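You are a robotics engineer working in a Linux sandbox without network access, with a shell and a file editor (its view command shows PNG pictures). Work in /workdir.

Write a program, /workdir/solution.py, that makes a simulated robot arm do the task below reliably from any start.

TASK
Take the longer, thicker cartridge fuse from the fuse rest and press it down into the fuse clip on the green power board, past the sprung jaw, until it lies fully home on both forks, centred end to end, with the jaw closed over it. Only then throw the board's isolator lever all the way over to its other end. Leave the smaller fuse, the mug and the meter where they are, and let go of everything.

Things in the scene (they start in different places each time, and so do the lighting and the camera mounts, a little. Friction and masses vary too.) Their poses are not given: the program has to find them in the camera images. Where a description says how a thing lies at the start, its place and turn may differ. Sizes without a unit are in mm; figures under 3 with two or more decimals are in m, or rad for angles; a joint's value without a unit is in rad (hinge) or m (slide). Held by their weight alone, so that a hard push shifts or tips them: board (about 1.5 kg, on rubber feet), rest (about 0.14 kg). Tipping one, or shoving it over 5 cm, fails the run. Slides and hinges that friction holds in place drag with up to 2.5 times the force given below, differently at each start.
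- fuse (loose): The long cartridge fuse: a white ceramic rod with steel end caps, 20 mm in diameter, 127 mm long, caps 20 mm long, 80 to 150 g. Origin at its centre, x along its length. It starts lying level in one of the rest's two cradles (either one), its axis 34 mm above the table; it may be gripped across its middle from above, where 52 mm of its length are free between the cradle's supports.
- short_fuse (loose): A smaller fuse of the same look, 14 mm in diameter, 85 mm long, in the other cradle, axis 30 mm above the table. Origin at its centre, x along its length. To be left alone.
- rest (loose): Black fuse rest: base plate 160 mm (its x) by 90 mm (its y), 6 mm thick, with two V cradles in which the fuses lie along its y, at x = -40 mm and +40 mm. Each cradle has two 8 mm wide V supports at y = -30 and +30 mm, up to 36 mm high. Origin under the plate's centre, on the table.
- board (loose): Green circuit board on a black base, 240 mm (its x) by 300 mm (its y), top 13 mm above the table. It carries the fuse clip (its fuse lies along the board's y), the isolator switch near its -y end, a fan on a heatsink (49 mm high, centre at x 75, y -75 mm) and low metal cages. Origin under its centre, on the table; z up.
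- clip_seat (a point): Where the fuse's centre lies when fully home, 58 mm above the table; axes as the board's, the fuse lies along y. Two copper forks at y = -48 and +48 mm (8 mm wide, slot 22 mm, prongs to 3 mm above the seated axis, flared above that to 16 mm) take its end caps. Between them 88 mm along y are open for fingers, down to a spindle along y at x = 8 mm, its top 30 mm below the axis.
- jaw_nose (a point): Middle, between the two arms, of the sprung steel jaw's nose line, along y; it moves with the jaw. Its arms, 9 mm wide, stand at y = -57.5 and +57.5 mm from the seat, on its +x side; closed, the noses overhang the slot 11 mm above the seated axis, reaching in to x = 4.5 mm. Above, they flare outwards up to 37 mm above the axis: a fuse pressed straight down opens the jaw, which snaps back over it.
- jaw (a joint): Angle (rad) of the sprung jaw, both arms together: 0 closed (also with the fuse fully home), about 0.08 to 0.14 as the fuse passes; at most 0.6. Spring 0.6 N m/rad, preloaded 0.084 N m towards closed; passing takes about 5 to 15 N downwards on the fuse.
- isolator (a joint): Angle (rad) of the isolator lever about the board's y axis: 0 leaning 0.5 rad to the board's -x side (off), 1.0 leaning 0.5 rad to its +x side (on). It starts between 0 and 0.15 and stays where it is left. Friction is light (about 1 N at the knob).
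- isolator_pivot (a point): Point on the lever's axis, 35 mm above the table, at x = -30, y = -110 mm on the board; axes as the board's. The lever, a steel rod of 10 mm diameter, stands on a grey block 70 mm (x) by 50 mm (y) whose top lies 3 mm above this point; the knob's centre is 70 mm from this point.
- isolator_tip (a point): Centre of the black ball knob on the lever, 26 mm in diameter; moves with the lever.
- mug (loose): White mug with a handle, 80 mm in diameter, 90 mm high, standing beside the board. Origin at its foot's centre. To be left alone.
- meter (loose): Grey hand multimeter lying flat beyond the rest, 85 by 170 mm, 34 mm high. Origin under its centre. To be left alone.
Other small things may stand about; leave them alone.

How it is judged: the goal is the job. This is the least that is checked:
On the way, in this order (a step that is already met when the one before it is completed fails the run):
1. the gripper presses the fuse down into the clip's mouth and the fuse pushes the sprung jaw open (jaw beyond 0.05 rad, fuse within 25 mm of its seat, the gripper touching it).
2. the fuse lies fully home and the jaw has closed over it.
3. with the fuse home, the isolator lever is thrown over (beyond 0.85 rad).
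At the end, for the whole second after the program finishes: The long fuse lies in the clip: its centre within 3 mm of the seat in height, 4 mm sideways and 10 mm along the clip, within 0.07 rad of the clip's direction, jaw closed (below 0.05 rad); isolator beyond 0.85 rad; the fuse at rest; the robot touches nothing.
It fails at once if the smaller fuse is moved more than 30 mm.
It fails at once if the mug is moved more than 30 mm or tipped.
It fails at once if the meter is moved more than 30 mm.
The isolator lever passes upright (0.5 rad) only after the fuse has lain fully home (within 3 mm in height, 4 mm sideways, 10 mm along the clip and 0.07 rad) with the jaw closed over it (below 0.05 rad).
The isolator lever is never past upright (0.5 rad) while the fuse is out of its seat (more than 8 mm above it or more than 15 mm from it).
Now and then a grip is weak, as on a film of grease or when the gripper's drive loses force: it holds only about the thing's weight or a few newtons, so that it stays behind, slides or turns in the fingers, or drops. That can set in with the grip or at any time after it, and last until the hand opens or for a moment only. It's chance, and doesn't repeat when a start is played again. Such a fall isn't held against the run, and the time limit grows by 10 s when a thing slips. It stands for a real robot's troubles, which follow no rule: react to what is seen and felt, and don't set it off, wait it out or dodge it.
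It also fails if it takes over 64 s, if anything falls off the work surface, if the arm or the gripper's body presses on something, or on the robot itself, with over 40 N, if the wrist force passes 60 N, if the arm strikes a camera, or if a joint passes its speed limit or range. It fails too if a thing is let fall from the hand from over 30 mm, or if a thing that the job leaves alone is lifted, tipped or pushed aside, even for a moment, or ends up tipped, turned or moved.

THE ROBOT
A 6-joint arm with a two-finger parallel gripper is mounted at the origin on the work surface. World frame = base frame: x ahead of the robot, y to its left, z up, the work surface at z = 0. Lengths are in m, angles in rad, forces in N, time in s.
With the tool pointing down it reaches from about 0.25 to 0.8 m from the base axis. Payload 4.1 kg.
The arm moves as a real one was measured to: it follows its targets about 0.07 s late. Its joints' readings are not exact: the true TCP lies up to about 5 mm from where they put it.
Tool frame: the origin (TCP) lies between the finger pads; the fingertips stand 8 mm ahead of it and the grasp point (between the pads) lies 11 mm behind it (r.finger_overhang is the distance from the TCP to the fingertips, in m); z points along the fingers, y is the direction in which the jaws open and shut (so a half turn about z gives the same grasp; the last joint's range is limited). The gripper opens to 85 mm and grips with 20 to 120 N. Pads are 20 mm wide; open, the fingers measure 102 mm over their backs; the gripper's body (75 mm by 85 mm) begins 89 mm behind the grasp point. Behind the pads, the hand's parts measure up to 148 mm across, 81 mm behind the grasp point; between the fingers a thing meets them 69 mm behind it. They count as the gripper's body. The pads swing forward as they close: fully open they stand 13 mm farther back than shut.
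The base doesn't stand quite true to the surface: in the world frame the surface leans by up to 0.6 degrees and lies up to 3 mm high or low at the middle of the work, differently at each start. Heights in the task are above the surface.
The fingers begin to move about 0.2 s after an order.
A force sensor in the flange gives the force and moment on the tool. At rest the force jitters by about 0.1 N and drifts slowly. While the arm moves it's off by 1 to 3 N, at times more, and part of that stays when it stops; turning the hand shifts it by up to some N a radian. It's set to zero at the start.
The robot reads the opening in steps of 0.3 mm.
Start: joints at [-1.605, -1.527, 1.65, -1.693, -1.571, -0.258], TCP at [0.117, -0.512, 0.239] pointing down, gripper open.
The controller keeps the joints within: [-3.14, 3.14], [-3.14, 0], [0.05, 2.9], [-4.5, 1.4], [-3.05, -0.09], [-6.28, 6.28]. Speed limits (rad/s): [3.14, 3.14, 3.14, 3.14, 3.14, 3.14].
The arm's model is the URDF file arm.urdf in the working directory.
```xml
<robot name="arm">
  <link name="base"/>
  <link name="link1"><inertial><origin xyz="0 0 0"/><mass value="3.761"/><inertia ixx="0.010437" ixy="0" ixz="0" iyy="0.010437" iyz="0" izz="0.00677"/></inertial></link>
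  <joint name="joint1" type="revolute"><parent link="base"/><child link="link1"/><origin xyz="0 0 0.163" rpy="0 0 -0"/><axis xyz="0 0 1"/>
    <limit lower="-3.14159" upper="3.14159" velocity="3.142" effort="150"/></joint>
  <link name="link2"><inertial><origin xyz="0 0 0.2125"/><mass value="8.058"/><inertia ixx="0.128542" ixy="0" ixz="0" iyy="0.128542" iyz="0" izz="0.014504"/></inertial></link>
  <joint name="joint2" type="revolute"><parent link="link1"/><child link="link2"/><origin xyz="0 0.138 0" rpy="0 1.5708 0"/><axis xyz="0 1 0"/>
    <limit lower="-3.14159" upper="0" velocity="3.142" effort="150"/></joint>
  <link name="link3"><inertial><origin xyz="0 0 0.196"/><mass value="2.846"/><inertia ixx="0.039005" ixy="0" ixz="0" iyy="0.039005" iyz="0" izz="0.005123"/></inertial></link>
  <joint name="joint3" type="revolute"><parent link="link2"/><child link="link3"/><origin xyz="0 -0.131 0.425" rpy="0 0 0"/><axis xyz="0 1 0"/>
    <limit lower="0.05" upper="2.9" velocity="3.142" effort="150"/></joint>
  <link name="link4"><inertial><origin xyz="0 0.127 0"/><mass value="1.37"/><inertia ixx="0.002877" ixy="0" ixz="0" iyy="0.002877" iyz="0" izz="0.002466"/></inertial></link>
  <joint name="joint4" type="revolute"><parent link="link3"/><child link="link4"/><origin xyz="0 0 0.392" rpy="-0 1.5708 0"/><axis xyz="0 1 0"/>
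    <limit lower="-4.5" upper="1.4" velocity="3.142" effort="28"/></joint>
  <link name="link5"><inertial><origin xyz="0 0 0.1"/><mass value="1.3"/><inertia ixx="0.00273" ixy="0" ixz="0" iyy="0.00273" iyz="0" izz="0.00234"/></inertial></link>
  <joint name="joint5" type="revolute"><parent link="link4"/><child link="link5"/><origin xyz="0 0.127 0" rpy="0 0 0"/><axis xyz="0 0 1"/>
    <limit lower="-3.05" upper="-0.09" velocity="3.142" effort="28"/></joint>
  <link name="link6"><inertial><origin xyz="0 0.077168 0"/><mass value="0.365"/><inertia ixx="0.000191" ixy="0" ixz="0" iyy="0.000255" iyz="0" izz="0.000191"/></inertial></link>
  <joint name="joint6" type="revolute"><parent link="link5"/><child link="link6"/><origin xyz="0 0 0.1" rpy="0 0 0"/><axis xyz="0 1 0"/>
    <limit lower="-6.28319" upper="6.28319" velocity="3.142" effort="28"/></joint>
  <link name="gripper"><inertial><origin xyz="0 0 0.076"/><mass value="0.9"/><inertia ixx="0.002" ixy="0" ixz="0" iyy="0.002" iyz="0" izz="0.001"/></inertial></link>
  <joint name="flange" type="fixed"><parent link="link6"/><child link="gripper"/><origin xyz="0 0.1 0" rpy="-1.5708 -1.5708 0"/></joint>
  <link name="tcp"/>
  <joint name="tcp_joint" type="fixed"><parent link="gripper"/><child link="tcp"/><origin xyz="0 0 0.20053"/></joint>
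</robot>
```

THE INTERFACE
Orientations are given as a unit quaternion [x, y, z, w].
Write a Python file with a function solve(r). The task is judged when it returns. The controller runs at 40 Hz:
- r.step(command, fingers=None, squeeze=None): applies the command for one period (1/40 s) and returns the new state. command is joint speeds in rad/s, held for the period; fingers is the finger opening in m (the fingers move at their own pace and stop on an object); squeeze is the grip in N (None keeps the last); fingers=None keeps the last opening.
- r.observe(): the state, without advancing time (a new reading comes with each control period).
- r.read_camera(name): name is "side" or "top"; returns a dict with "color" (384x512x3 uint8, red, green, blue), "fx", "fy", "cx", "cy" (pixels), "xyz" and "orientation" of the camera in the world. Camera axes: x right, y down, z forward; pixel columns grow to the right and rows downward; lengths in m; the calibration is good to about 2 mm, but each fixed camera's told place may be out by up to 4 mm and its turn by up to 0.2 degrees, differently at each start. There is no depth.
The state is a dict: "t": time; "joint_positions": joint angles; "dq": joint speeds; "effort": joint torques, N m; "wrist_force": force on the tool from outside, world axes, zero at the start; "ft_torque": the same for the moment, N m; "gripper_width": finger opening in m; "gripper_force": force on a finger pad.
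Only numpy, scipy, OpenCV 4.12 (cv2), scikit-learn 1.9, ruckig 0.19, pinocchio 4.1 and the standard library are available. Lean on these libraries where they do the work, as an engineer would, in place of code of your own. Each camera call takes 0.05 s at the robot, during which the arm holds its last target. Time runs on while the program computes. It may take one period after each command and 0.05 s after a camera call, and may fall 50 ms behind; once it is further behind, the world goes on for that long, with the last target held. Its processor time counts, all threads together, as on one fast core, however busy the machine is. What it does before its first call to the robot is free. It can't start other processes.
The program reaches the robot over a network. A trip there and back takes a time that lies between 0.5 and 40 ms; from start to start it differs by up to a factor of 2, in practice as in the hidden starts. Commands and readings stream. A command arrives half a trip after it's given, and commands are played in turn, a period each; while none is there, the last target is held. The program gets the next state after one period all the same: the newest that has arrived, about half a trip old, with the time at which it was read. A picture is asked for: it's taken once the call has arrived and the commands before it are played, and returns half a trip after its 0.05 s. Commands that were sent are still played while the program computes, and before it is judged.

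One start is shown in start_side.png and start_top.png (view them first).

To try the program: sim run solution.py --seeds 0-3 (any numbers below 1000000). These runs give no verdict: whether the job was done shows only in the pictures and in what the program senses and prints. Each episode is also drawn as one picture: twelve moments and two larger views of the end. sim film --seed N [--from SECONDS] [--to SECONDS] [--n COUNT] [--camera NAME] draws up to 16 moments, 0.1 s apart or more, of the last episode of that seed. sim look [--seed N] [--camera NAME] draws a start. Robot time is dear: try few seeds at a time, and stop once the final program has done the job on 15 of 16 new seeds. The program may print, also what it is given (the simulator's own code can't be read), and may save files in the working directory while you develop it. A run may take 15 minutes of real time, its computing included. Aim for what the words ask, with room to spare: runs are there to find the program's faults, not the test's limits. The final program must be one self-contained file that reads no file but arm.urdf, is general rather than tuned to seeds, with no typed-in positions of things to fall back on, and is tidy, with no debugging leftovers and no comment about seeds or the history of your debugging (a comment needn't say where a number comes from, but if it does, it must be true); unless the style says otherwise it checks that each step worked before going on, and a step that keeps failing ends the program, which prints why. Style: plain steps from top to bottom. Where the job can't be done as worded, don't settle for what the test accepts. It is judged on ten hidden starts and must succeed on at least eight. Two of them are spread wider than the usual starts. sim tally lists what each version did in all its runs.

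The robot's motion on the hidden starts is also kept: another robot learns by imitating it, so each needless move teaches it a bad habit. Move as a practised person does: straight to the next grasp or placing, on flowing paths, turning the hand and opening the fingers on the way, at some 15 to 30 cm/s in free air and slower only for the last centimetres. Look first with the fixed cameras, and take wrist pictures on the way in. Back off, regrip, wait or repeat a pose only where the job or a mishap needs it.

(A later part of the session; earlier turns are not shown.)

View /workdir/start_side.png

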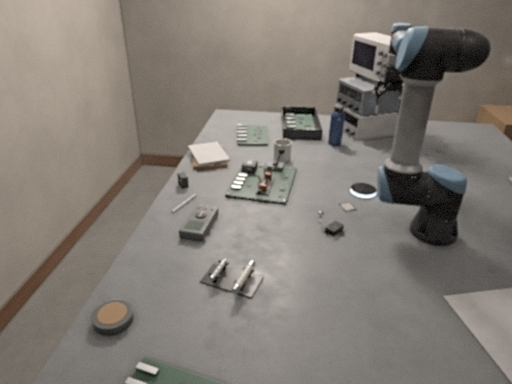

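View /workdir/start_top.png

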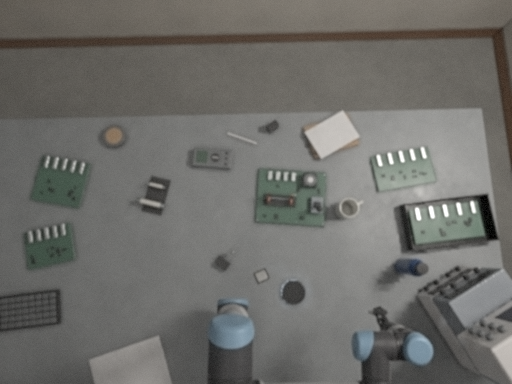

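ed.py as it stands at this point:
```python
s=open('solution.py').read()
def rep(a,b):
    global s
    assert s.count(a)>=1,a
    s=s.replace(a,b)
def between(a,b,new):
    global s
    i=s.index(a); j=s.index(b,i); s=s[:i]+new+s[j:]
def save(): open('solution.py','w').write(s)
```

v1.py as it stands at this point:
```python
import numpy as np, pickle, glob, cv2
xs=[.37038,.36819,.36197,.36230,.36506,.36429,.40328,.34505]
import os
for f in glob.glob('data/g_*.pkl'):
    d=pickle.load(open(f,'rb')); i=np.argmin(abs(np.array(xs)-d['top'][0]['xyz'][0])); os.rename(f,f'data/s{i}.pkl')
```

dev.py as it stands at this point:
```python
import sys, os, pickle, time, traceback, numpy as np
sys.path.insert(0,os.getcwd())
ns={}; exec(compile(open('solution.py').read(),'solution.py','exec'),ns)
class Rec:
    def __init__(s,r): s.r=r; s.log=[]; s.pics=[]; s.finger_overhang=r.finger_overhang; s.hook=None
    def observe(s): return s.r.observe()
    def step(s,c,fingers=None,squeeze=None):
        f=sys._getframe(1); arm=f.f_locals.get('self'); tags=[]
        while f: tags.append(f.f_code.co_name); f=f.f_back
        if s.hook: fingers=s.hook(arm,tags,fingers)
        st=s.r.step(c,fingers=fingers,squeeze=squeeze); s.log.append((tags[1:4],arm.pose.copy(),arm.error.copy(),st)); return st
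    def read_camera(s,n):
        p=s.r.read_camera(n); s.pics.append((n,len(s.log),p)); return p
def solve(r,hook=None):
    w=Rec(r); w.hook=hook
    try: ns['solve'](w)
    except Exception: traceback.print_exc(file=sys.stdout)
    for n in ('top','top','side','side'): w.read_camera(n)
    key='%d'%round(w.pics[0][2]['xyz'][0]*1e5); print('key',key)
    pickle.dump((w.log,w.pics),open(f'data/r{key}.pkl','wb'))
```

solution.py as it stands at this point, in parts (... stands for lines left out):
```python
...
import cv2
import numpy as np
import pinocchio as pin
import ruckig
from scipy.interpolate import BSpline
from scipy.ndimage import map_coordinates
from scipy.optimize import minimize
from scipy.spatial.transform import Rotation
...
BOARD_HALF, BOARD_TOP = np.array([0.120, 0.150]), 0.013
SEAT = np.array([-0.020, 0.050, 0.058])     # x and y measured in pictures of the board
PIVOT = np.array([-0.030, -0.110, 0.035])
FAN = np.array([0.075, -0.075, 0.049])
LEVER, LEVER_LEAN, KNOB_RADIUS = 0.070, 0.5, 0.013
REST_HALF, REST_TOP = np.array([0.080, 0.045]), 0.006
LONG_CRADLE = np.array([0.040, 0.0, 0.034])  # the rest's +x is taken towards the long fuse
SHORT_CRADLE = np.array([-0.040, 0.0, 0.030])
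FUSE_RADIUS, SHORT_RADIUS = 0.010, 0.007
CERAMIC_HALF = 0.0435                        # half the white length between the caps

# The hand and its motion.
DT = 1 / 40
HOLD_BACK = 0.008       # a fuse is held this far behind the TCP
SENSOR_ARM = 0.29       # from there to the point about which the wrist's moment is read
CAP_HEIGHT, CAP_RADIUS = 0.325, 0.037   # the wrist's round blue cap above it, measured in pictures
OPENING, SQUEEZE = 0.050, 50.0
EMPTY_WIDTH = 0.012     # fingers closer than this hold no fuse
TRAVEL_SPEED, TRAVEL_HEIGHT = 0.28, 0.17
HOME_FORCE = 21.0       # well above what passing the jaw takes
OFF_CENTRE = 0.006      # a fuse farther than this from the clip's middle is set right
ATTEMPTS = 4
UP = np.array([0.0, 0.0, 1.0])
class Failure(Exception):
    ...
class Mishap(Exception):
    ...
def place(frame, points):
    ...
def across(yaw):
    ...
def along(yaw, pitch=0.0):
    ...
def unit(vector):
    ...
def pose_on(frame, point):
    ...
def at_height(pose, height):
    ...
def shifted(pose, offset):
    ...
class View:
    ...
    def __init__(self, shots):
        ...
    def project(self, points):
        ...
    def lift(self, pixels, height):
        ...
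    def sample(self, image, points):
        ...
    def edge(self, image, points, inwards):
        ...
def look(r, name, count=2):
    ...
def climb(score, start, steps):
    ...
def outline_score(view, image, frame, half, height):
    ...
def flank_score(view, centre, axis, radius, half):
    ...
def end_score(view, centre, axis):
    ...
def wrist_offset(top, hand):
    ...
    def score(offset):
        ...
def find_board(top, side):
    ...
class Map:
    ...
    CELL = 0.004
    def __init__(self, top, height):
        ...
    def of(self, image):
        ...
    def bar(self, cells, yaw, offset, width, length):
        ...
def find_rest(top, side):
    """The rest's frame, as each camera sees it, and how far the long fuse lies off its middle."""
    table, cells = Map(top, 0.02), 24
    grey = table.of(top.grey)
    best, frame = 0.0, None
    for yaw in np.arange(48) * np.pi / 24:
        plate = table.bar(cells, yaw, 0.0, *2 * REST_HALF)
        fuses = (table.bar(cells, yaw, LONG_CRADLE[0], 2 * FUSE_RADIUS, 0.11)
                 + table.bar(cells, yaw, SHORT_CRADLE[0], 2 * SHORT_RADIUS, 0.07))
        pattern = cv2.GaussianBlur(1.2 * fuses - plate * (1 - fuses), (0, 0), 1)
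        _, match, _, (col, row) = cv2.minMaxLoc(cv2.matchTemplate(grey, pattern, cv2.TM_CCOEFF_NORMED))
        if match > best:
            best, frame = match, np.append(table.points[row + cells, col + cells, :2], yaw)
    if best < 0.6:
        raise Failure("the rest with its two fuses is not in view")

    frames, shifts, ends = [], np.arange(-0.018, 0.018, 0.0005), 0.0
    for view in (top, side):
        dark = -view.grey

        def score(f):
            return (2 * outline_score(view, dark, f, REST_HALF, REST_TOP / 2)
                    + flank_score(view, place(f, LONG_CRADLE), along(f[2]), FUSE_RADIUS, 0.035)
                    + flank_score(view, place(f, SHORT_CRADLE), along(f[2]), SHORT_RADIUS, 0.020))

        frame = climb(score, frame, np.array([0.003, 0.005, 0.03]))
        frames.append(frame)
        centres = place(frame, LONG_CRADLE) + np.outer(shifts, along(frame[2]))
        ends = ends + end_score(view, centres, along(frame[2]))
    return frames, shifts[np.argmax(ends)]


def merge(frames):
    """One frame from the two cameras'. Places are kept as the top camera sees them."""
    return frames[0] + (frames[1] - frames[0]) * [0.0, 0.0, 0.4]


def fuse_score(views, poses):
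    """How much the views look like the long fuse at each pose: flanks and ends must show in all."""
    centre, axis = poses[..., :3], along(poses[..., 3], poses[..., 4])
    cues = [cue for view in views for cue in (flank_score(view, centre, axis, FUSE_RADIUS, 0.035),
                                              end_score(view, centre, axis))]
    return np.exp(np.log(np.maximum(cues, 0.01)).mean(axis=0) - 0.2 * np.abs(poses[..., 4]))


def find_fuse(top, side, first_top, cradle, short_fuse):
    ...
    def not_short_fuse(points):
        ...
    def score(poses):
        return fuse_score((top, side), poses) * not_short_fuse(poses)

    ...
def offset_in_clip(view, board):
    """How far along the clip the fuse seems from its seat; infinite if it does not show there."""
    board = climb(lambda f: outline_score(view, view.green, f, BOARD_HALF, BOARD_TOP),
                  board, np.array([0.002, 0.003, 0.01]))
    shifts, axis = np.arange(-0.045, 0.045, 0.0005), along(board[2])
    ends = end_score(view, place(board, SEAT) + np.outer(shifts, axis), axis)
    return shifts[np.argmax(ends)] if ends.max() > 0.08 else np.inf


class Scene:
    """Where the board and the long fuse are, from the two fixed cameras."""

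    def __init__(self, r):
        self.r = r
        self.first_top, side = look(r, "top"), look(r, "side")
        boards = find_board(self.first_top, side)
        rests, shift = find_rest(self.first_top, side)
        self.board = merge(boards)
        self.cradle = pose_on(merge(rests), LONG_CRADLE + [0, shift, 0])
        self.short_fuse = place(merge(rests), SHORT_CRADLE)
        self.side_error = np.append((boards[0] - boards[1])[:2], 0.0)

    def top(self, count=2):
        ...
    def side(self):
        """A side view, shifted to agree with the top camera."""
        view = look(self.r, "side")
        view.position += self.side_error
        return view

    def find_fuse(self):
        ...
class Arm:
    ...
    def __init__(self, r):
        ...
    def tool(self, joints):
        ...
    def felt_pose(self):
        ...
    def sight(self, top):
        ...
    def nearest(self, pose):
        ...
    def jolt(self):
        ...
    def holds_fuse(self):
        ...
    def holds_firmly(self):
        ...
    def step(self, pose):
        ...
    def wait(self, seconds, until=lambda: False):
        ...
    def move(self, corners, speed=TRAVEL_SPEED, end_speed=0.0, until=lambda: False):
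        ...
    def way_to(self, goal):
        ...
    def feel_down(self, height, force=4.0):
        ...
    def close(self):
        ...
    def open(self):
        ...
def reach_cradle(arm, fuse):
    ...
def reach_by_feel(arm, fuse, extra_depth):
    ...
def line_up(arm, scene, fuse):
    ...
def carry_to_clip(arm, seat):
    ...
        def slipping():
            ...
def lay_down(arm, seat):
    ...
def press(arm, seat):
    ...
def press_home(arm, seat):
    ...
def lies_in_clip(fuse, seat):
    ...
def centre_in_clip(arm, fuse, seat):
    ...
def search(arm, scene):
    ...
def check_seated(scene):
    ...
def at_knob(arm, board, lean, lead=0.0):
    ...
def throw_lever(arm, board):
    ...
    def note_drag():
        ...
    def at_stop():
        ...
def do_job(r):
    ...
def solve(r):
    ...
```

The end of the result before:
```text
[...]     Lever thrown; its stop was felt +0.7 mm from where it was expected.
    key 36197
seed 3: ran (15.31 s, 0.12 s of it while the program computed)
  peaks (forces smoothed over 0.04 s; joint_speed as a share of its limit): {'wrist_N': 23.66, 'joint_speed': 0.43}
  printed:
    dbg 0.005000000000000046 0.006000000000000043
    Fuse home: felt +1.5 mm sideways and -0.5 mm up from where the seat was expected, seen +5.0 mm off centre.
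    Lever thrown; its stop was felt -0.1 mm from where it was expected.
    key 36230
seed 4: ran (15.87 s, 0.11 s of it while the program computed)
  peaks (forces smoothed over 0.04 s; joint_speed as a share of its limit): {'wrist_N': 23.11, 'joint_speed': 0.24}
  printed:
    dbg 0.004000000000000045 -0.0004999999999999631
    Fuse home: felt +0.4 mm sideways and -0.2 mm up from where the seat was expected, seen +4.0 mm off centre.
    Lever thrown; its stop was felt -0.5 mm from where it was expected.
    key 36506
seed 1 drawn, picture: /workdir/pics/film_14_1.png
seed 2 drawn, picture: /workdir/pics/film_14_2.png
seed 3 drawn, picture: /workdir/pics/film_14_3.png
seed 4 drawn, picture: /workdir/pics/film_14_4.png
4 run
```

```bash
cd /workdir; cat > ana.py <<'E'
from solution import *
import pickle,sys
np.set_printoptions(precision=1,suppress=True,linewidth=190)
rows=[]
for key in sys.argv[1:]:
    log,pics=pickle.load(open(f'data/r{key}.pkl','rb')); P=[p[2] for p in pics]
    T0,S0,T1,S1=View(P[0:2]),View(P[2:4]),View(P[-4:-2]),View(P[-2:])
    b=find_board(T0,S0); f,sh=find_rest(T0,S0)
    fb=lambda v,q: climb(lambda f: outline_score(v, v.green, f, BOARD_HALF, BOARD_TOP),q,np.array([.002,.003,.01]))
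    fr=lambda v,q: climb(lambda f: 2*outline_score(v,-v.grey,f,REST_HALF,.003)+flank_score(v,place(f,SHORT_CRADLE),along(f[2]),.007,.02),q,np.array([.002,.003,.02]))
    errs=[]; 
    for l in log:
        if not errs or np.any(l[2]!=errs[-1]): errs.append(l[2])
    print(key,'board',b[0]*1e3,'moved',(fb(T1,b[0])-b[0])*1e3,'rest',f[0]*1e3,'moved',(fr(T1,f[0])-fr(T0,f[0]))*1e3,'errs',*[e[:2]*1e3 for e in errs])
    row=[]
    for v,q,im0 in ((T1,fb(T1,b[0]),P[-4]['color']),):
        Y,X=np.meshgrid(np.arange(-200,100,.5),np.arange(40,-60,-.5))
        uv=v.project(place(q,SEAT+np.stack([X,Y,X*0],-1)/1e3)).astype('f4'); im=cv2.remap(im0,uv,None,cv2.INTER_CUBIC)
        for y in (-63.5,-43.5,0,43.5,63.5): im[:45,int((y+200)/.5)]=(255,255,0)
        row.append(im)
    u=S1.project(place(b[1],[-.02,-.03,.06])).round().astype(int); row.append(cv2.resize(P[-1]['color'][u[1]-25:u[1]+25,u[0]-35:u[0]+35],None,fx=4,fy=4,interpolation=cv2.INTER_CUBIC))
    rows.append(np.hstack(row))
if len(rows)%2: rows.append(rows[0]*0)
cv2.imwrite('pics/t.png',np.vstack([np.hstack(rows[i:i+2]) for i in range(0,len(rows),2)])[...,::-1])
E
cat > tr.py <<'E'
from solution import *
import pickle,sys
np.set_printoptions(precision=1,suppress=True,linewidth=190)
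log,pics=pickle.load(open(f'data/r{sys.argv[1]}.pkl','rb')); P=[p[2] for p in pics]; b=find_board(View(P[0:2]),View(P[2:4]))[0]
R=np.c_[across(b[2]),along(b[2]),UP]; t0,t1,n=float(sys.argv[2]),float(sys.argv[3]),int(sys.argv[4])
for k,(tag,p,e,st) in enumerate(log):
    if t0<=st['t']<=t1 and k%n==0: print('/'.join(tag[:2])[:22].ljust(22),'%.2f'%st['t'],(p[:3]-[b[0],b[1],0])@R*1e3,st['wrist_force']@R,st['ft_torque']@R*100,'%.1f %.1f'%(st['gripper_width']*1e3,st['gripper_force']))
E
python ana.py 36819 36197 36230 36506; python tr.py 36819 4.5 18 4
```

View /workdir/pics/t.png

```text
36819 board [ 558.8 -201.7  319.3] moved [0.8 0.  4.5] rest [ 615.2  244.  2699.9] moved [ 0.1  0.6 -3.7] errs [-6.   7.5] [-5.7  7.1] [-7.  7.]
36197 board [ 646.8 -136.1 6000.7] moved [-0.3  0.1 -2.3] rest [462.5 356.2  -9.7] moved [ -1.2   0.  -21.8] errs [1.9 0.3] [6.2 3.3] [5.1 1.9]
36230 board [585.9 -76.6  66.6] moved [-0.3 -0.7 -6.2] rest [ 539.   198.7 5592.3] moved [0.1 0.2 3.3] errs [-1.3 -2.4] [ 0.9 -2.7] [ 0.2 -2. ]
36506 board [ 588.7 -219.5 5985. ] moved [-0.3 -0.  -1.7] rest [ 461.1  232.4 3062.3] moved [ 0.3  0.7 -5.7] errs [-9.6  0.1] [-5.2 -2.5] [-7.  -1.8]
move/line_up           4.61 [159.  426.6  34. ] [-2.2  0.2  0. ] [ 1.1 -0.3 -1.4] 50.0 0.0
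move/line_up           4.71 [158.8 427.1  34. ] [-2.2 -0.3 -0.1] [ 1.5 -1.9 -2.7] 50.0 0.0
wait/close             4.81 [158.8 427.1  34. ] [-2.1  0.4  0.2] [ 2.1 -1.4 -2.7] 47.7 0.0
wait/close             4.91 [158.8 427.1  34. ] [-2.1  0.4  0.2] [ 1.   0.3 -2. ] 32.9 0.0
wait/close             5.01 [158.8 427.1  34. ] [-3.9  0.2  6.9] [16.3 48.5 -1.3] 18.1 24.0
wait/close             5.11 [158.8 427.1  34. ] [-2.7  0.4  3.7] [ 6.8 21.3 -2.2] 16.4 52.0
move/carry_to_clip     5.21 [158.8 427.1  35. ] [-1.3  0.4  0.5] [  2.5 -15.5  -1. ] 16.4 51.8
move/carry_to_clip     5.31 [158.8 427.1  41.2] [-2.1  0.4 -1.7] [ -7.9 -14.6  -4.4] 19.1 8.7
move/feel_down         5.41 [158.8 427.1  42.1] [-2.7  0.1 -0. ] [ 9.9  7.1 -1.8] 19.1 7.8
move/feel_down         5.51 [158.8 427.1  40. ] [-2.4  0.2  1.2] [ 6.2  4.8 -1. ] 19.1 8.0
move/feel_down         5.61 [158.8 427.1  37.5] [-2.4  0.6  0.7] [-0.5 -2.7 -2. ] 19.4 7.5
move/feel_down         5.71 [158.8 427.1  35.1] [-2.4  0.   0.3] [-1.1 -2.7 -1.2] 19.4 7.4
move/feel_down         5.81 [158.8 427.1  34. ] [-2.2 -0.4  0.5] [-7.  -8.9 -0.6] 19.4 7.4
wait/open              5.91 [158.8 427.1  34. ] [-2.4  0.   0.8] [-4.8  0.7 -0.5] 19.4 7.4
wait/open              6.01 [158.8 427.1  34. ] [-2.4  0.   0.5] [-5.3  0.9 -0.5] 19.4 7.4
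wait/open              6.11 [158.8 427.1  34. ] [-2.4  0.3  0.3] [ 1.2 -0.3 -1.7] 29.0 0.0
move/carry_to_clip     6.21 [158.8 427.1  34. ] [-2.3  0.2  0.4] [ 0.6  0.2 -2.1] 44.1 0.0
wait/close             6.31 [158.8 427.1  34. ] [-2.3  0.1  0.3] [ 1.9 -0.7 -3.1] 50.0 0.0
wait/close             6.41 [158.8 427.1  34. ] [-2.6  0.2  0.2] [ 1.5  0.5 -2.6] 50.0 0.0
wait/close             6.51 [158.8 427.1  34. ] [-2.2  0.2  0.1] [ 2.  -0.2 -2.2] 36.5 0.0
wait/close             6.61 [158.8 427.1  34. ] [-2.3  0.3  0.1] [ 1.5 -0.3 -2.7] 21.7 0.0
wait/close             6.71 [158.8 427.1  34. ] [-3.   0.6  3.4] [ 1.6 19.3 -2.5] 16.4 52.0
move/carry_to_clip     6.81 [158.8 427.1  34.4] [-2.2  0.7  2.2] [ 2.2  4.  -2.4] 16.4 52.0
move/carry_to_clip     6.91 [158.8 427.1  39.2] [-2.6  0.3 -2.4] [ 1.7 -0.8 -1.9] 16.4 51.7
move/carry_to_clip     7.01 [158.8 427.   50.8] [-2.9  0.1 -2.5] [ 1.6 -0.7 -1.4] 16.4 51.7
move/carry_to_clip     7.11 [158.6 426.6  69.5] [-2.2  2.  -1.8] [ 4.  -2.  -2.2] 16.4 51.7
move/carry_to_clip     7.21 [157.5 424.2  94.6] [-2.8  0.9 -2.9] [ 8.3 -2.8 -2.9] 16.4 51.7
move/carry_to_clip     7.31 [153.3 415.4 120.4] [-2.8  0.8 -0.5] [19.2 -8.1 -2.3] 16.4 51.7
move/carry_to_clip     7.41 [144.8 397.4 139. ] [-2.6  0.5  0.5] [17.7 -8.8 -2.4] 16.4 51.7
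move/carry_to_clip     7.51 [134.1 374.9 149.7] [-2.3 -0.6  0.6] [ 6.6 -3.9 -2.2] 16.4 51.7
move/carry_to_clip     7.61 [122.9 351.2 156.1] [-2.1  0.4 -1.8] [ 2.2 -1.2 -2.4] 16.4 51.7
move/carry_to_clip     7.71 [111.4 327.  160.3] [-1.3 -0.1 -0.7] [ 2.  -0.3 -2.4] 16.4 51.7
move/carry_to_clip     7.81 [ 99.9 302.7 163.2] [-1.9  1.1  0.5] [ 1.2  0.2 -2.8] 16.4 51.7
move/carry_to_clip     7.91 [ 88.4 278.4 165.2] [-1.9 -0.  -0.2] [ 0.6 -0.4 -2.4] 16.4 51.7
move/carry_to_clip     8.01 [ 76.8 254.  166.5] [-1.6  1.4 -0.1] [ 0.4 -0.5 -1.3] 16.4 51.7
move/carry_to_clip     8.11 [ 65.2 229.6 167.2] [-0.6  0.7 -0.6] [ 0.5 -1.2 -0.5] 16.4 51.7
move/carry_to_clip     8.21 [ 53.6 205.1 167.4] [-0.   1.6 -2.6] [ 1.1 -1.5 -0.9] 16.4 51.7
move/carry_to_clip     8.31 [ 42.1 180.7 167. ] [-1.2  1.7 -0.6] [ 0.8 -1.2 -0.8] 16.4 51.7
move/carry_to_clip     8.41 [ 30.5 156.3 166.2] [ 0.8 -0.5 -0.3] [ 0.6 -2.  -0.1] 16.4 51.7
move/carry_to_clip     8.51 [ 18.9 131.9 164.7] [ 0.2  0.1 -1.5] [-0.1 -0.9 -0.6] 16.4 51.7
move/carry_to_clip     8.61 [  7.4 107.6 162.2] [ 0.4  1.7 -2.2] [ 0.1 -0.8 -0.6] 16.4 51.7
move/carry_to_clip     8.71 [ -3.5  84.5 158.2] [ 0.2 -0.3 -1.4] [-5.1  1.5  0.2] 16.4 51.7
move/carry_to_clip     8.81 [-12.4  65.7 151.6] [ 0.6 -1.1 -0.7] [-10.1   3.6   0.4] 16.4 51.7
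move/carry_to_clip     8.91 [-18.1  53.8 140.3] [-1.4 -0.9 -1.6] [-18.3   7.1   0.6] 16.4 51.7
move/carry_to_clip     9.01 [-19.7  50.5 127.3] [-0.2 -0.8 -2.3] [-14.7   4.9   2.2] 16.4 51.7
move/carry_to_clip     9.11 [-19.8  50.1 118.3] [-0.3 -0.3 -1.4] [-3.5  0.4 -0.6] 16.4 51.7
move/carry_to_clip     9.21 [-19.8  50.1 113.7] [ 0.6  0.4 -0.8] [-0.9 -2.4  0.3] 16.4 51.7
move/carry_to_clip     9.31 [-19.8  50.1 113. ] [ 0.7  0.9 -1.6] [ 0.6 -1.6  0.3] 16.4 51.7
press/press_home       9.47 [-20.4  50.2 110.5] [ 0.7  0.5 -0.6] [-0.2 -1.2  1.4] 16.4 51.7
press/press_home       9.57 [-20.1  50.1 105.5] [ 0.8  0.4 -0.4] [-0.7 -2.3  1.4] 16.4 51.7
press/press_home       9.67 [-19.9  50.1 100.5] [ 1.  -0.1 -1. ] [-0.5 -1.6  1.1] 16.4 51.7
press/press_home       9.77 [-19.9  50.1  95.5] [ 0.2  0.3 -0.2] [-1.  -1.2  1. ] 16.4 51.7
press/press_home       9.87 [-19.9  50.1  90.5] [ 0.7  0.  -1. ] [ 0.4 -2.   1. ] 16.4 51.7
press/press_home       9.97 [-19.9  50.1  85.5] [ 0.3  0.2 -1.8] [ 0.4 -2.1  0.3] 16.4 51.7
press/press_home       10.07 [-19.8  50.1  82.7] [-0.   0.2 -0.8] [ 4.6 30.6  8. ] 16.4 51.7
press/press_home       10.17 [-19.8  50.1  80.7] [-0.9  0.4  0.8] [ 7.2 46.8 11.7] 16.4 51.8
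press/press_home       10.27 [-19.8  50.1  78.7] [-1.4  0.   2.1] [ 8.2 62.4  3.3] 16.4 52.0
press/press_home       10.37 [-19.8  50.1  76.7] [-1.9  0.1  2.1] [ 7.  74.1  6.4] 16.4 51.9
press/press_home       10.47 [-19.8  50.1  74.7] [-2.   0.4  1.5] [ 9.4 82.4 10.4] 16.4 51.9
press/press_home       10.57 [-19.8  50.1  72.7] [-2.5  0.6  0.3] [11.1 88.5 15.7] 16.4 51.9
press/press_home       10.67 [-19.8  50.1  70.7] [-2.8  0.5  0.3] [10.3 93.2 20. ] 16.4 51.9
press/press_home       10.77 [-19.8  50.1  68.7] [-3.   0.4 -0.5] [ 5.7 96.4 20.7] 16.4 51.8
press/press_home       10.87 [-19.8  50.1  66.7] [-2.9  0.7 -0.8] [ 2.5 95.9 20.8] 16.4 51.8
press/press_home       10.97 [-19.8  50.1  64.7] [-2.5  0.7 -1.2] [-0.1 91.3 20.5] 16.4 51.7
press/press_home       11.07 [-19.8  50.1  62.7] [-2.4  0.6 -2. ] [-4.6 82.1 17.9] 16.4 51.6
press/press_home       11.17 [-19.8  50.1  60.7] [-1.7 -0.1 -2.5] [-8.7 66.8 13.9] 16.4 51.6
press/press_home       11.27 [-19.8  50.1  58.7] [-0.2  0.3 -2.1] [-0.1 20.5  4.5] 16.4 51.6
press/press_home       11.37 [-19.8  50.1  57.3] [-3.1  4.4 21.9] [118.5 124.8  12.6] 16.4 53.9
wait/open              11.47 [-19.8  50.1  57.3] [-4.3  4.9 23.5] [139.1 156.9  19.1] 16.4 54.1
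wait/open              11.57 [-19.8  50.1  57.3] [-4.4  4.7 22.4] [132.1 151.9  19.4] 16.4 54.0
wait/open              11.67 [-19.8  50.1  57.3] [ 0.  -0.2 -0.4] [1.4 0.1 1. ] 29.6 0.0
move/do_job            11.77 [-19.8  50.1  57.4] [ 0.6  0.1 -0. ] [ 0.6 -1.9  0.6] 44.7 0.0
move/do_job            11.87 [-19.8  50.1  60.6] [ 0.2  0.1 -0.5] [ 0.7 -2.1  0.3] 50.0 0.0
move/do_job            11.97 [-19.8  50.   70.5] [ 1.  -0.8 -0.9] [ 0.  -1.7  1. ] 50.0 0.0
move/do_job            12.07 [-19.9  49.9  87.4] [ 1.1  0.4 -1.6] [ 1.3 -2.2  2.1] 50.0 0.0
move/do_job            12.17 [-20.2  48.5 111.2] [ 0.9  1.7 -1.9] [ 6.1 -1.6  1.4] 50.0 0.0
move/do_job            12.27 [-21.9  41.6 137.8] [ 1.3  2.5 -0.9] [15.8 -2.9  0.4] 50.0 0.0
move/do_job            12.37 [-26.7  22.1 156.6] [0.5 1.7 0.8] [24.  -6.7  0.3] 50.0 0.0
move/do_job            12.47 [-33.   -3.9 164.5] [0.5 1.6 1.9] [ 6.5 -4.1  1. ] 50.0 0.0
move/do_job            12.57 [-39.6 -31.  167.1] [1.  1.  1.4] [ 1.7 -0.9  0.8] 50.0 0.0
move/do_job            12.67 [-46.3 -58.1 166. ] [1.2 0.  2.2] [ 0.3 -0.5  0.3] 50.0 0.0
move/do_job            12.77 [-52.6 -84.2 160.5] [-0.5 -0.6  1.7] [-3.5 -2.2  0.8] 50.0 0.0
move/do_job            12.87 [ -57.2 -102.8  147.1] [ 1.1 -1.4  0.8] [-18.9   2.2   0.8] 50.0 0.0
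move/do_job            12.97 [ -58.6 -108.7  129.1] [ 0.5 -0.7  1.1] [-18.8   2.3   1.1] 50.0 0.0
move/do_job            13.07 [ -58.9 -109.7  114.4] [ 0.4  0.1 -0.1] [-4.1  0.1  0. ] 50.0 0.0
move/do_job            13.17 [ -58.9 -109.8  104.1] [0.8 1.  0.6] [-1.1 -1.2  0.5] 50.0 0.0
move/do_job            13.27 [ -58.9 -109.8   98.4] [ 1.5  0.7 -0.3] [-0.  -1.7  0.6] 50.0 0.0
move/do_job            13.37 [ -58.9 -109.8   97. ] [0.9 0.2 0. ] [-0.4 -1.6  1.2] 50.0 0.0
move/throw_lever       13.67 [ -58.5 -109.8   96.8] [0.9 0.3 0.6] [0.1 1.2 1.2] 50.0 0.0
move/throw_lever       13.77 [ -54.3 -109.8   95.7] [ 0.6  0.1 -0.2] [1.7 6.6 1.2] 50.0 0.0
move/throw_lever       13.87 [ -47.5 -109.9   96.5] [ 0.7  0.3 -0.8] [ 0.2 -0.8  0.2] 50.0 0.0
move/throw_lever       13.97 [ -41.3 -109.9   99.7] [-0.1  1.  -0.6] [ 1.7 21.6  0.1] 50.0 0.7
move/throw_lever       14.07 [ -34.9 -109.9  102.5] [-1.9  0.7  1. ] [21.4 51.7 -2.3] 50.0 0.9
move/throw_lever       14.17 [ -28.3 -109.9  104.7] [-1.   1.2  3.2] [27.4 61.4 -1.4] 50.0 1.0
move/throw_lever       14.27 [ -21.5 -109.9  106.3] [-1.8  0.7  2.1] [18.7 56.4 -1.4] 50.0 0.9
move/throw_lever       14.37 [ -14.5 -110.   107.2] [-1.6  0.8  1.7] [ 7.9 47.2 -0.1] 50.0 0.8
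move/throw_lever       14.47 [  -7.5 -110.   107.3] [-0.8  1.5  1. ] [ 4.2 41.7  0.3] 50.0 0.7
move/throw_lever       14.57 [  -0.5 -110.   106.8] [-1.1  0.8  0.8] [ 3.6 37.1 -0.2] 50.0 0.6
move/throw_lever       14.67 [   5.2 -110.   106. ] [-0.2  0.1  1.2] [ 0.7 28.   0.2] 50.0 0.5
move/throw_lever       14.77 [   7.3 -110.   105.6] [-0.2  0.2  0.6] [-2.8 23.4 -0.1] 50.0 0.5
move/throw_lever       14.87 [   8.7 -110.   105.2] [-0.8  0.5  1. ] [-0.3 28.1  0.5] 50.0 0.5
move/throw_lever       14.97 [  10.2 -110.   104.8] [-0.8  0.2  1.2] [ 0.7 27.6 -0. ] 50.0 0.5
move/throw_lever       15.07 [  11.6 -110.   104.4] [-0.6  0.2  1.1] [ 1.7 27.2  0.3] 50.0 0.5
move/throw_lever       15.17 [  13.1 -110.   104.1] [-1.   0.1  0.6] [ 1.8 28.9  0.2] 50.0 0.5
move/throw_lever       15.27 [  14.6 -110.   103.8] [-0.8  0.8 -0.3] [-0.6 31.4 -0.5] 50.0 0.6
move/throw_lever       15.37 [  16.  -110.1  103.6] [-0.9 -0.4 -0.6] [-5.5 39.7  1.3] 50.0 0.7
move/throw_lever       15.47 [  16.9 -110.1  103.5] [-4.8  0.3  1.2] [ 14.1 154.4  -0.6] 50.0 2.6
move/throw_lever       15.57 [  15.2 -110.   104.2] [-2.4 -0.1 -0.3] [-4.7 83.6  1.5] 50.0 1.5
move/throw_lever       15.67 [  12.5 -110.   111.8] [ 0.2  0.7 -1.5] [1.  0.7 1.2] 50.0 0.0
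move/throw_lever       15.77 [  11.4 -110.   126.3] [ 0.7  1.1 -2.7] [2.2 0.9 1.4] 50.0 0.0
move/throw_lever       15.87 [  11.  -110.   142.9] [-0.2 -0.4 -0. ] [0.4 0.2 1. ] 50.0 0.0
move/throw_lever       15.97 [  11.  -110.   156.2] [ 0.1 -0.3  1.1] [ 0.6 -0.7  0.3] 50.0 0.0
move/throw_lever       16.07 [  11.  -110.   165.1] [-0.   0.  -0.6] [ 1.  -1.5  0.5] 50.0 0.0
move/throw_lever       16.17 [  11.  -110.   169.4] [0.6 1.2 0.7] [ 0.5 -0.4  0.2] 50.0 0.0
move/throw_lever       16.27 [  11. -110.  170.] [0.5 0.9 0.1] [ 0.8 -1.4  0.4] 50.0 0.0
```

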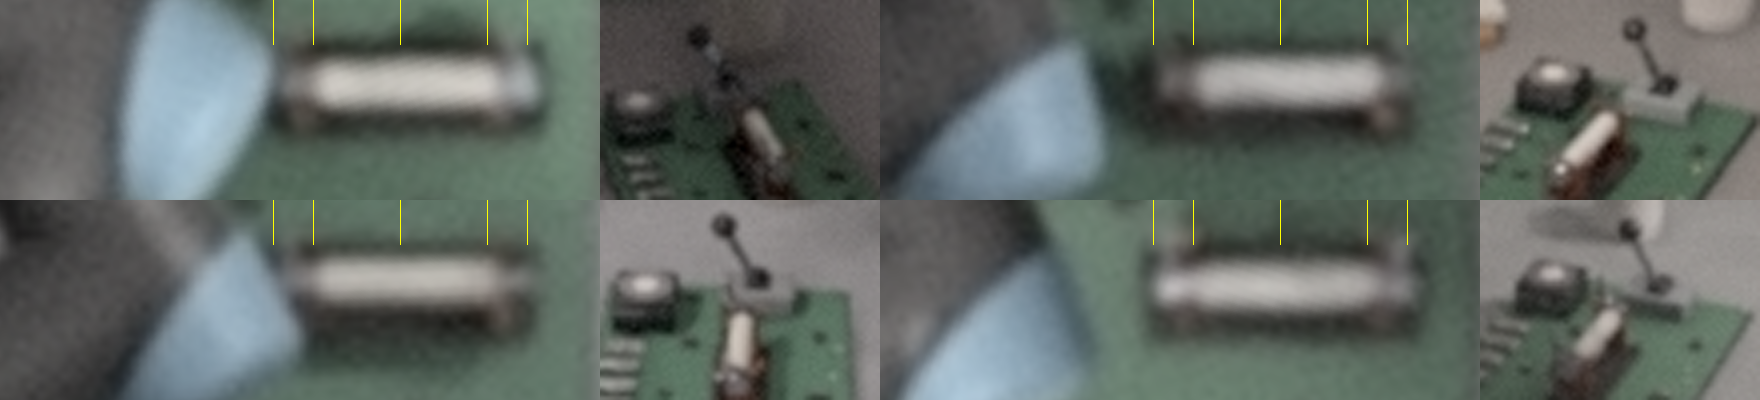

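```bash
cd /workdir; cat > t6.py <<'E'
from solution import *
import pickle,sys
np.set_printoptions(precision=1,suppress=True,linewidth=190); rows=[]
for key in sys.argv[1:]:
    log,pics=pickle.load(open(f'data/r{key}.pkl','rb')); P=[p[2] for p in pics]; T,S=View(P[0:2]),View(P[2:4]); b=find_board(T,S); f,sh=find_rest(T,S)
    R=np.c_[across(b[0][2]),along(b[0][2]),UP]
    tq=np.array([l[3]['ft_torque']@R for l in log if 'throw_lever' in l[0]]); fx=-tq[:,1]/.29
    ry=-np.polyfit(fx,tq[:,2],1)[0]
    shifts=np.arange(-.018,.018,.0005); sg=np.sign(np.cos(f[0][2]))
    e=[shifts[end_score(v,place(q,LONG_CRADLE)+np.outer(shifts,along(q[2])),along(q[2])).argmax()]*sg*1e3 for v,q in zip((T,S),f)]
    print(key,'knob y rel hand',ry*1e3,'shift',sh*sg*1e3,e,'side-top rest',(f[1]-f[0])*1e3,'board',(b[1]-b[0])*1e3)
    row=[]
    c=place(f[0],LONG_CRADLE+[0,sh,0]); Y,X=np.meshgrid(np.arange(-100,100,.4),np.arange(25,-25,-.4))
    for im in (P[0],P[4]):
        uv=T.project(c+[0,0,.007]+sg*(X[...,None]*across(f[0][2])+Y[...,None]*along(f[0][2]))/1e3).astype('f4'); im=cv2.remap(im['color'],uv,None,cv2.INTER_CUBIC)
        for y in (-63.5,-43.5,0,43.5,63.5): im[:35,int((y+100)/.4)]=(255,255,0)
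        row.append(im)
    rows.append(np.hstack(row))
cv2.imwrite('pics/t.png',np.vstack(rows)[...,::-1])
E
python t6.py 36819 36197 36230 36506
```

View /workdir/pics/t.png

```text
36819 knob y rel hand -2.0154668200193053 shift -8.000000000000025 [np.float64(-6.500000000000023), np.float64(-8.000000000000025)] side-top rest [ 4.  -4.5 13.6] board [ 0.8 -5.  -7.8]
36197 knob y rel hand 2.342744603073945 shift 0.5000000000000178 [np.float64(2.000000000000019), np.float64(1.734723475976807e-14)] side-top rest [ 0.2  4.2 -2.1] board [ 0.3 10.5  2.4]
36230 knob y rel hand 1.3935646295076727 shift 1.5000000000000187 [np.float64(2.000000000000019), np.float64(1.5000000000000187)] side-top rest [-0.1  4.   5.9] board [-1.   5.1 -4.2]
36506 knob y rel hand 0.22201359372245238 shift -1.0000000000000182 [np.float64(1.499999999999984), np.float64(-2.000000000000019)] side-top rest [ 3.   2.9 -8.8] board [ 5.   7.2 25. ]
```

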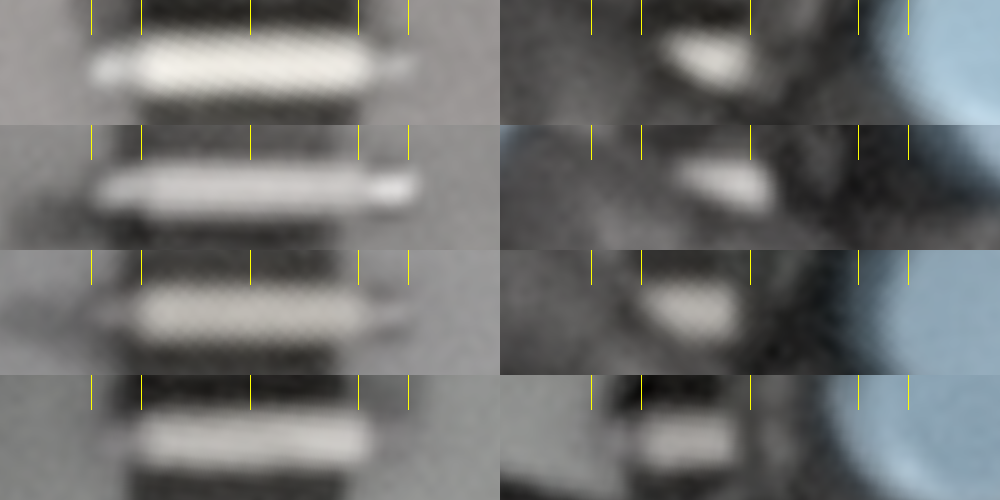

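```bash
cd /workdir; python - <<'E'
from ed import *
rep("CAP_RADIUS = 0.325","CAP_RADIUS = 0.331")
rep("        centres = place(frame, LONG_CRADLE) + np.outer","        # Lit from above, the fuse seems to lie a little higher than it does.\n        centres = place(frame, LONG_CRADLE + 0.0015 * UP) + np.outer")
save()
E
cat > t7.py <<'E'
from solution import *
import pickle,vis0
np.set_printoptions(precision=1,suppress=True,linewidth=190)
for i in range(8):
  d=pickle.load(open(f'data/s{i}.pkl','rb')); T0,S0=vis0.View(d['top']),vis0.View(d['side'])
  o=[]
  for k in (0,2):
    T,S=View(d['top'][k:k+2]),View(d['side'][k:k+2]); b=find_board(T,S); p=vis0.fit(T0,b[0])[0][:3]; p2=vis0.fit(S0,b[1])[0][:3]; f,sh=find_rest(T,S)
    o+=[(b[0]-p)*1e3,(b[1]-p2)*1e3,place(f[0],LONG_CRADLE+[0,sh,0])[:2]*1e3,np.array([f[0][2],f[1][2]])*1e3]
  print(i,*o)
log,pics=pickle.load(open(f'data/r36506.pkl','rb')); P=[p[2] for p in pics]; T,S=View(P[0:2]),View(P[2:4]); b=find_board(T,S)
for q in (b[1],b[1]-[0,0,.025],b[1]-[.002,.002,.02]): print(outline_score(S,S.green,q,BOARD_HALF,.013),climb(lambda f:outline_score(S,S.green,f,BOARD_HALF,.013),q,np.array([.003,.005,.015]))*1e3)
E
python t7.py
```

```text
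0 [ 0.1 -0.3  0.4] [ 0.6 -0.5  1.3] [626.4 329.7] [115.6 123.6] [ 0.2 -0.3  0.5] [ 0.5 -0.9  2.8] [626.4 329.8] [115.8 123.4]
1 [ 0.  -0.3  0.1] [-0.7 -0.4 -2.4] [576.1 254.9] [2699.  2712.2] [ 0.  -0.3  0.8] [-0.6 -0.3 -1.2] [576.1 254.8] [2698.9 2713.2]
2 [-0.2 -0.1  2.4] [ 0.2 -0.7  3.1] [502.4 357.4] [ -7.4 -12.1] [-0.2 -0.2 -0.1] [ 0.2 -0.7  3.3] [502.5 357.2] [ -9.4 -11.6]
3 [ 0.  -0.1  4.8] [-0.3 -0.5  5.6] [571.1 174.7] [5592.9 5595.1] [ 0.1 -0.2  4.4] [-0.2 -0.6  0.3] [570.7 174.2] [5588.4 5598.8]
4 [ 0.3 -0.3  0.3] [ 0.8 -0.9  4.5] [421.2 235.5] [3062.1 3055.2] [ 0.3 -0.5  0.1] [ 0.8 -0.6  5. ] [421.2 235.5] [3063.5 3053.6]
5 [ 0.1 -0.1  0.1] [-0.1 -0.6  3.6] [405.7 262.9] [5728.4 5734.6] [-0.1 -0.2  1. ] [-0.1 -0.5  3.5] [405.8 263. ] [5730.  5734.6]
6 [ 0.3 -0.4  0.9] [-0.   0.3  2.6] [582.2 267.9] [6047.2 6049.2] [ 0.3 -0.4  1. ] [-0.3  0.   4.2] [582.3 267.9] [6048.9 6048.1]
7 [ 0.  -0.2  4.7] [ 0.1 -0.4  2.8] [468.8 271.9] [3205.8 3192.1] [ 0.1 -0.4  0.6] [ 0.2 -0.3  4.2] [468.8 271.9] [3206.5 3190.6]
0.022302346 [ 593.8 -212.3 6010. ]
0.02207753 [ 593.7 -212.3 6009.5]
0.02189713 [ 593.8 -212.2 6009.7]
```

```bash
cd /workdir; python - <<'E'
from ed import *
between("def merge","def fuse_score","")
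between("        self.board = merge","        self.side_error",'''        self.board = boards[0]
        self.cradle = pose_on(rests[0], LONG_CRADLE + [0, shift, 0])
        self.short_fuse = place(rests[0], SHORT_CRADLE)
''')
rep('"""Where the board and the long fuse are, from the two fixed cameras."""','"""Where the things are. Places are kept as the top camera sees them."""')
rep("    return frames, shifts[np.argmax(ends)]","    return frames[0], shifts[np.argmax(ends)]")
rep('"""The rest\'s frame, as each camera sees it, and','"""The rest\'s frame, as the top camera sees it, and')
rep("rests, shift = find","rest, shift = find"); rep("rests[0]","rest")
save()
E
sed -i 's/f,sh=find_rest(T0,S0)/f,sh=find_rest(T0,S0); f=[f]/' ana.py
cat > dev2.py <<'E'
import numpy as np
g={}; exec(open('dev.py').read(),g); ns=g['ns']
def solve(r):
    x=r.read_camera('top')['xyz'][0]; modes={.36429:'table',.40328:'board',.34505:'loose',.36197:'mouth',.36230:'off',.37038:'early'}
    mode=modes[min(modes,key=lambda k:abs(k-x))]; print(mode); S=dict(n=0,done=0)
    if mode=='off':
        lu=ns['line_up']
        def f(arm,scene,fuse):
            if not S['done']: fuse=ns['shifted'](fuse,.011*ns['along'](fuse[3])); arm.move([np.r_[fuse[:2],arm.pose[2:]]]); S['done']=1
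            lu(arm,scene,fuse)
        ns['line_up']=f
    ff=ns['find_fuse']
    def ff2(top,side,*a):
        p=ff(top,side,*a); print('find',None if p is None else (np.round(p,3),round(float(ns['fuse_score']((top,side),p+[0,0,.004,0,0])),2))); return p
    ns['find_fuse']=ff2
    def hook(arm,tags,fingers):
        car='carry_to_clip' in tags and 'move' in tags
        if mode=='loose':
            if 'press' in tags and S['done']==0 and arm.pose[2]<.079: S['n']=1; return .0215
            if S['n'] and 'press' not in tags: S['done']=1
            return fingers
        trig={'table':car and arm.pose[1]<.17,'board':car and arm.pose[1]<.04,'mouth':'press' in tags and arm.pose[2]<.105,'early':car and arm.pose[2]>.075}.get(mode,False)
        if (trig or S['n']) and S['n']<5: S['n']+=1; return .03
        return fingers
    g['solve'](r,hook)
E
sed -i 's/pickle.dump((w.log,w.pics)/pickle.dump((w.log,w.pics)/' dev.py; sim run dev2.py --seeds 5-7
```

```text
seed 5: stopped at 11.97 s: the force at the wrist passed 60 N (11.97 s, 0.38 s of it while the program computed)
  peaks (forces smoothed over 0.04 s; joint_speed as a share of its limit): {'wrist_N': 60.14, 'joint_speed': 0.29}
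  printed:
    table
    Mishap at 6.6 s: the fuse fell, or struck something, on the way.
    find (array([0.531, 0.09 , 0.011, 2.743, 0.   ]), 0.32)
    find (array([0.531, 0.09 , 0.011, 2.742, 0.   ]), 0.32)
seed 6: ran (33.37 s, 0.7 s of it while the program computed)
  peaks (forces smoothed over 0.04 s; joint_speed as a share of its limit): {'wrist_N': 28.99, 'joint_speed': 0.32}
  printed:
    board
    Mishap at 7.2 s: the fuse fell, or struck something, on the way.
    find (array([ 0.535, -0.007,  0.071,  2.997,  0.   ]), 0.29)
    find (array([ 0.535, -0.008,  0.071,  2.998,  0.   ]), 0.29)
    dbg -0.019999999999999976 -0.01949999999999998
    Mishap at 16.9 s: the fuse is not seen home in the middle of the clip.
    find (array([ 0.536, -0.045,  0.062,  2.764,  0.415]), 0.32)
    find (array([ 0.536, -0.045,  0.063,  2.767,  0.413]), 0.32)
    dbg -0.020499999999999977 0.0010000000000000382
    Fuse home: felt -2.7 mm sideways and +5.5 mm up from where the seat was expected, seen +1.0 mm off centre.
    Lever thrown; its stop was felt -0.3 mm from where it was expected.
    key 40328
seed 7: ran (18.03 s, 0.17 s of it while the program computed)
  peaks (forces smoothed over 0.04 s; joint_speed as a share of its limit): {'wrist_N': 29.77, 'joint_speed': 0.23}
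  printed:
    loose
    The fuse slid up in the fingers; gripping it again in the clip's mouth.
    dbg -0.00199999999999996 0.0015000000000000386
    Fuse home: felt +0.4 mm sideways and +7.7 mm up from where the seat was expected, seen -2.0 mm off centre.
    Lever thrown; its stop was felt -1.1 mm from where it was expected.
    key 34505
seed 5 drawn, picture: /workdir/pics/film_17_5.png
seed 6 drawn, picture: /workdir/pics/film_17_6.png
seed 7 drawn, picture: /workdir/pics/film_17_7.png
3 run
```

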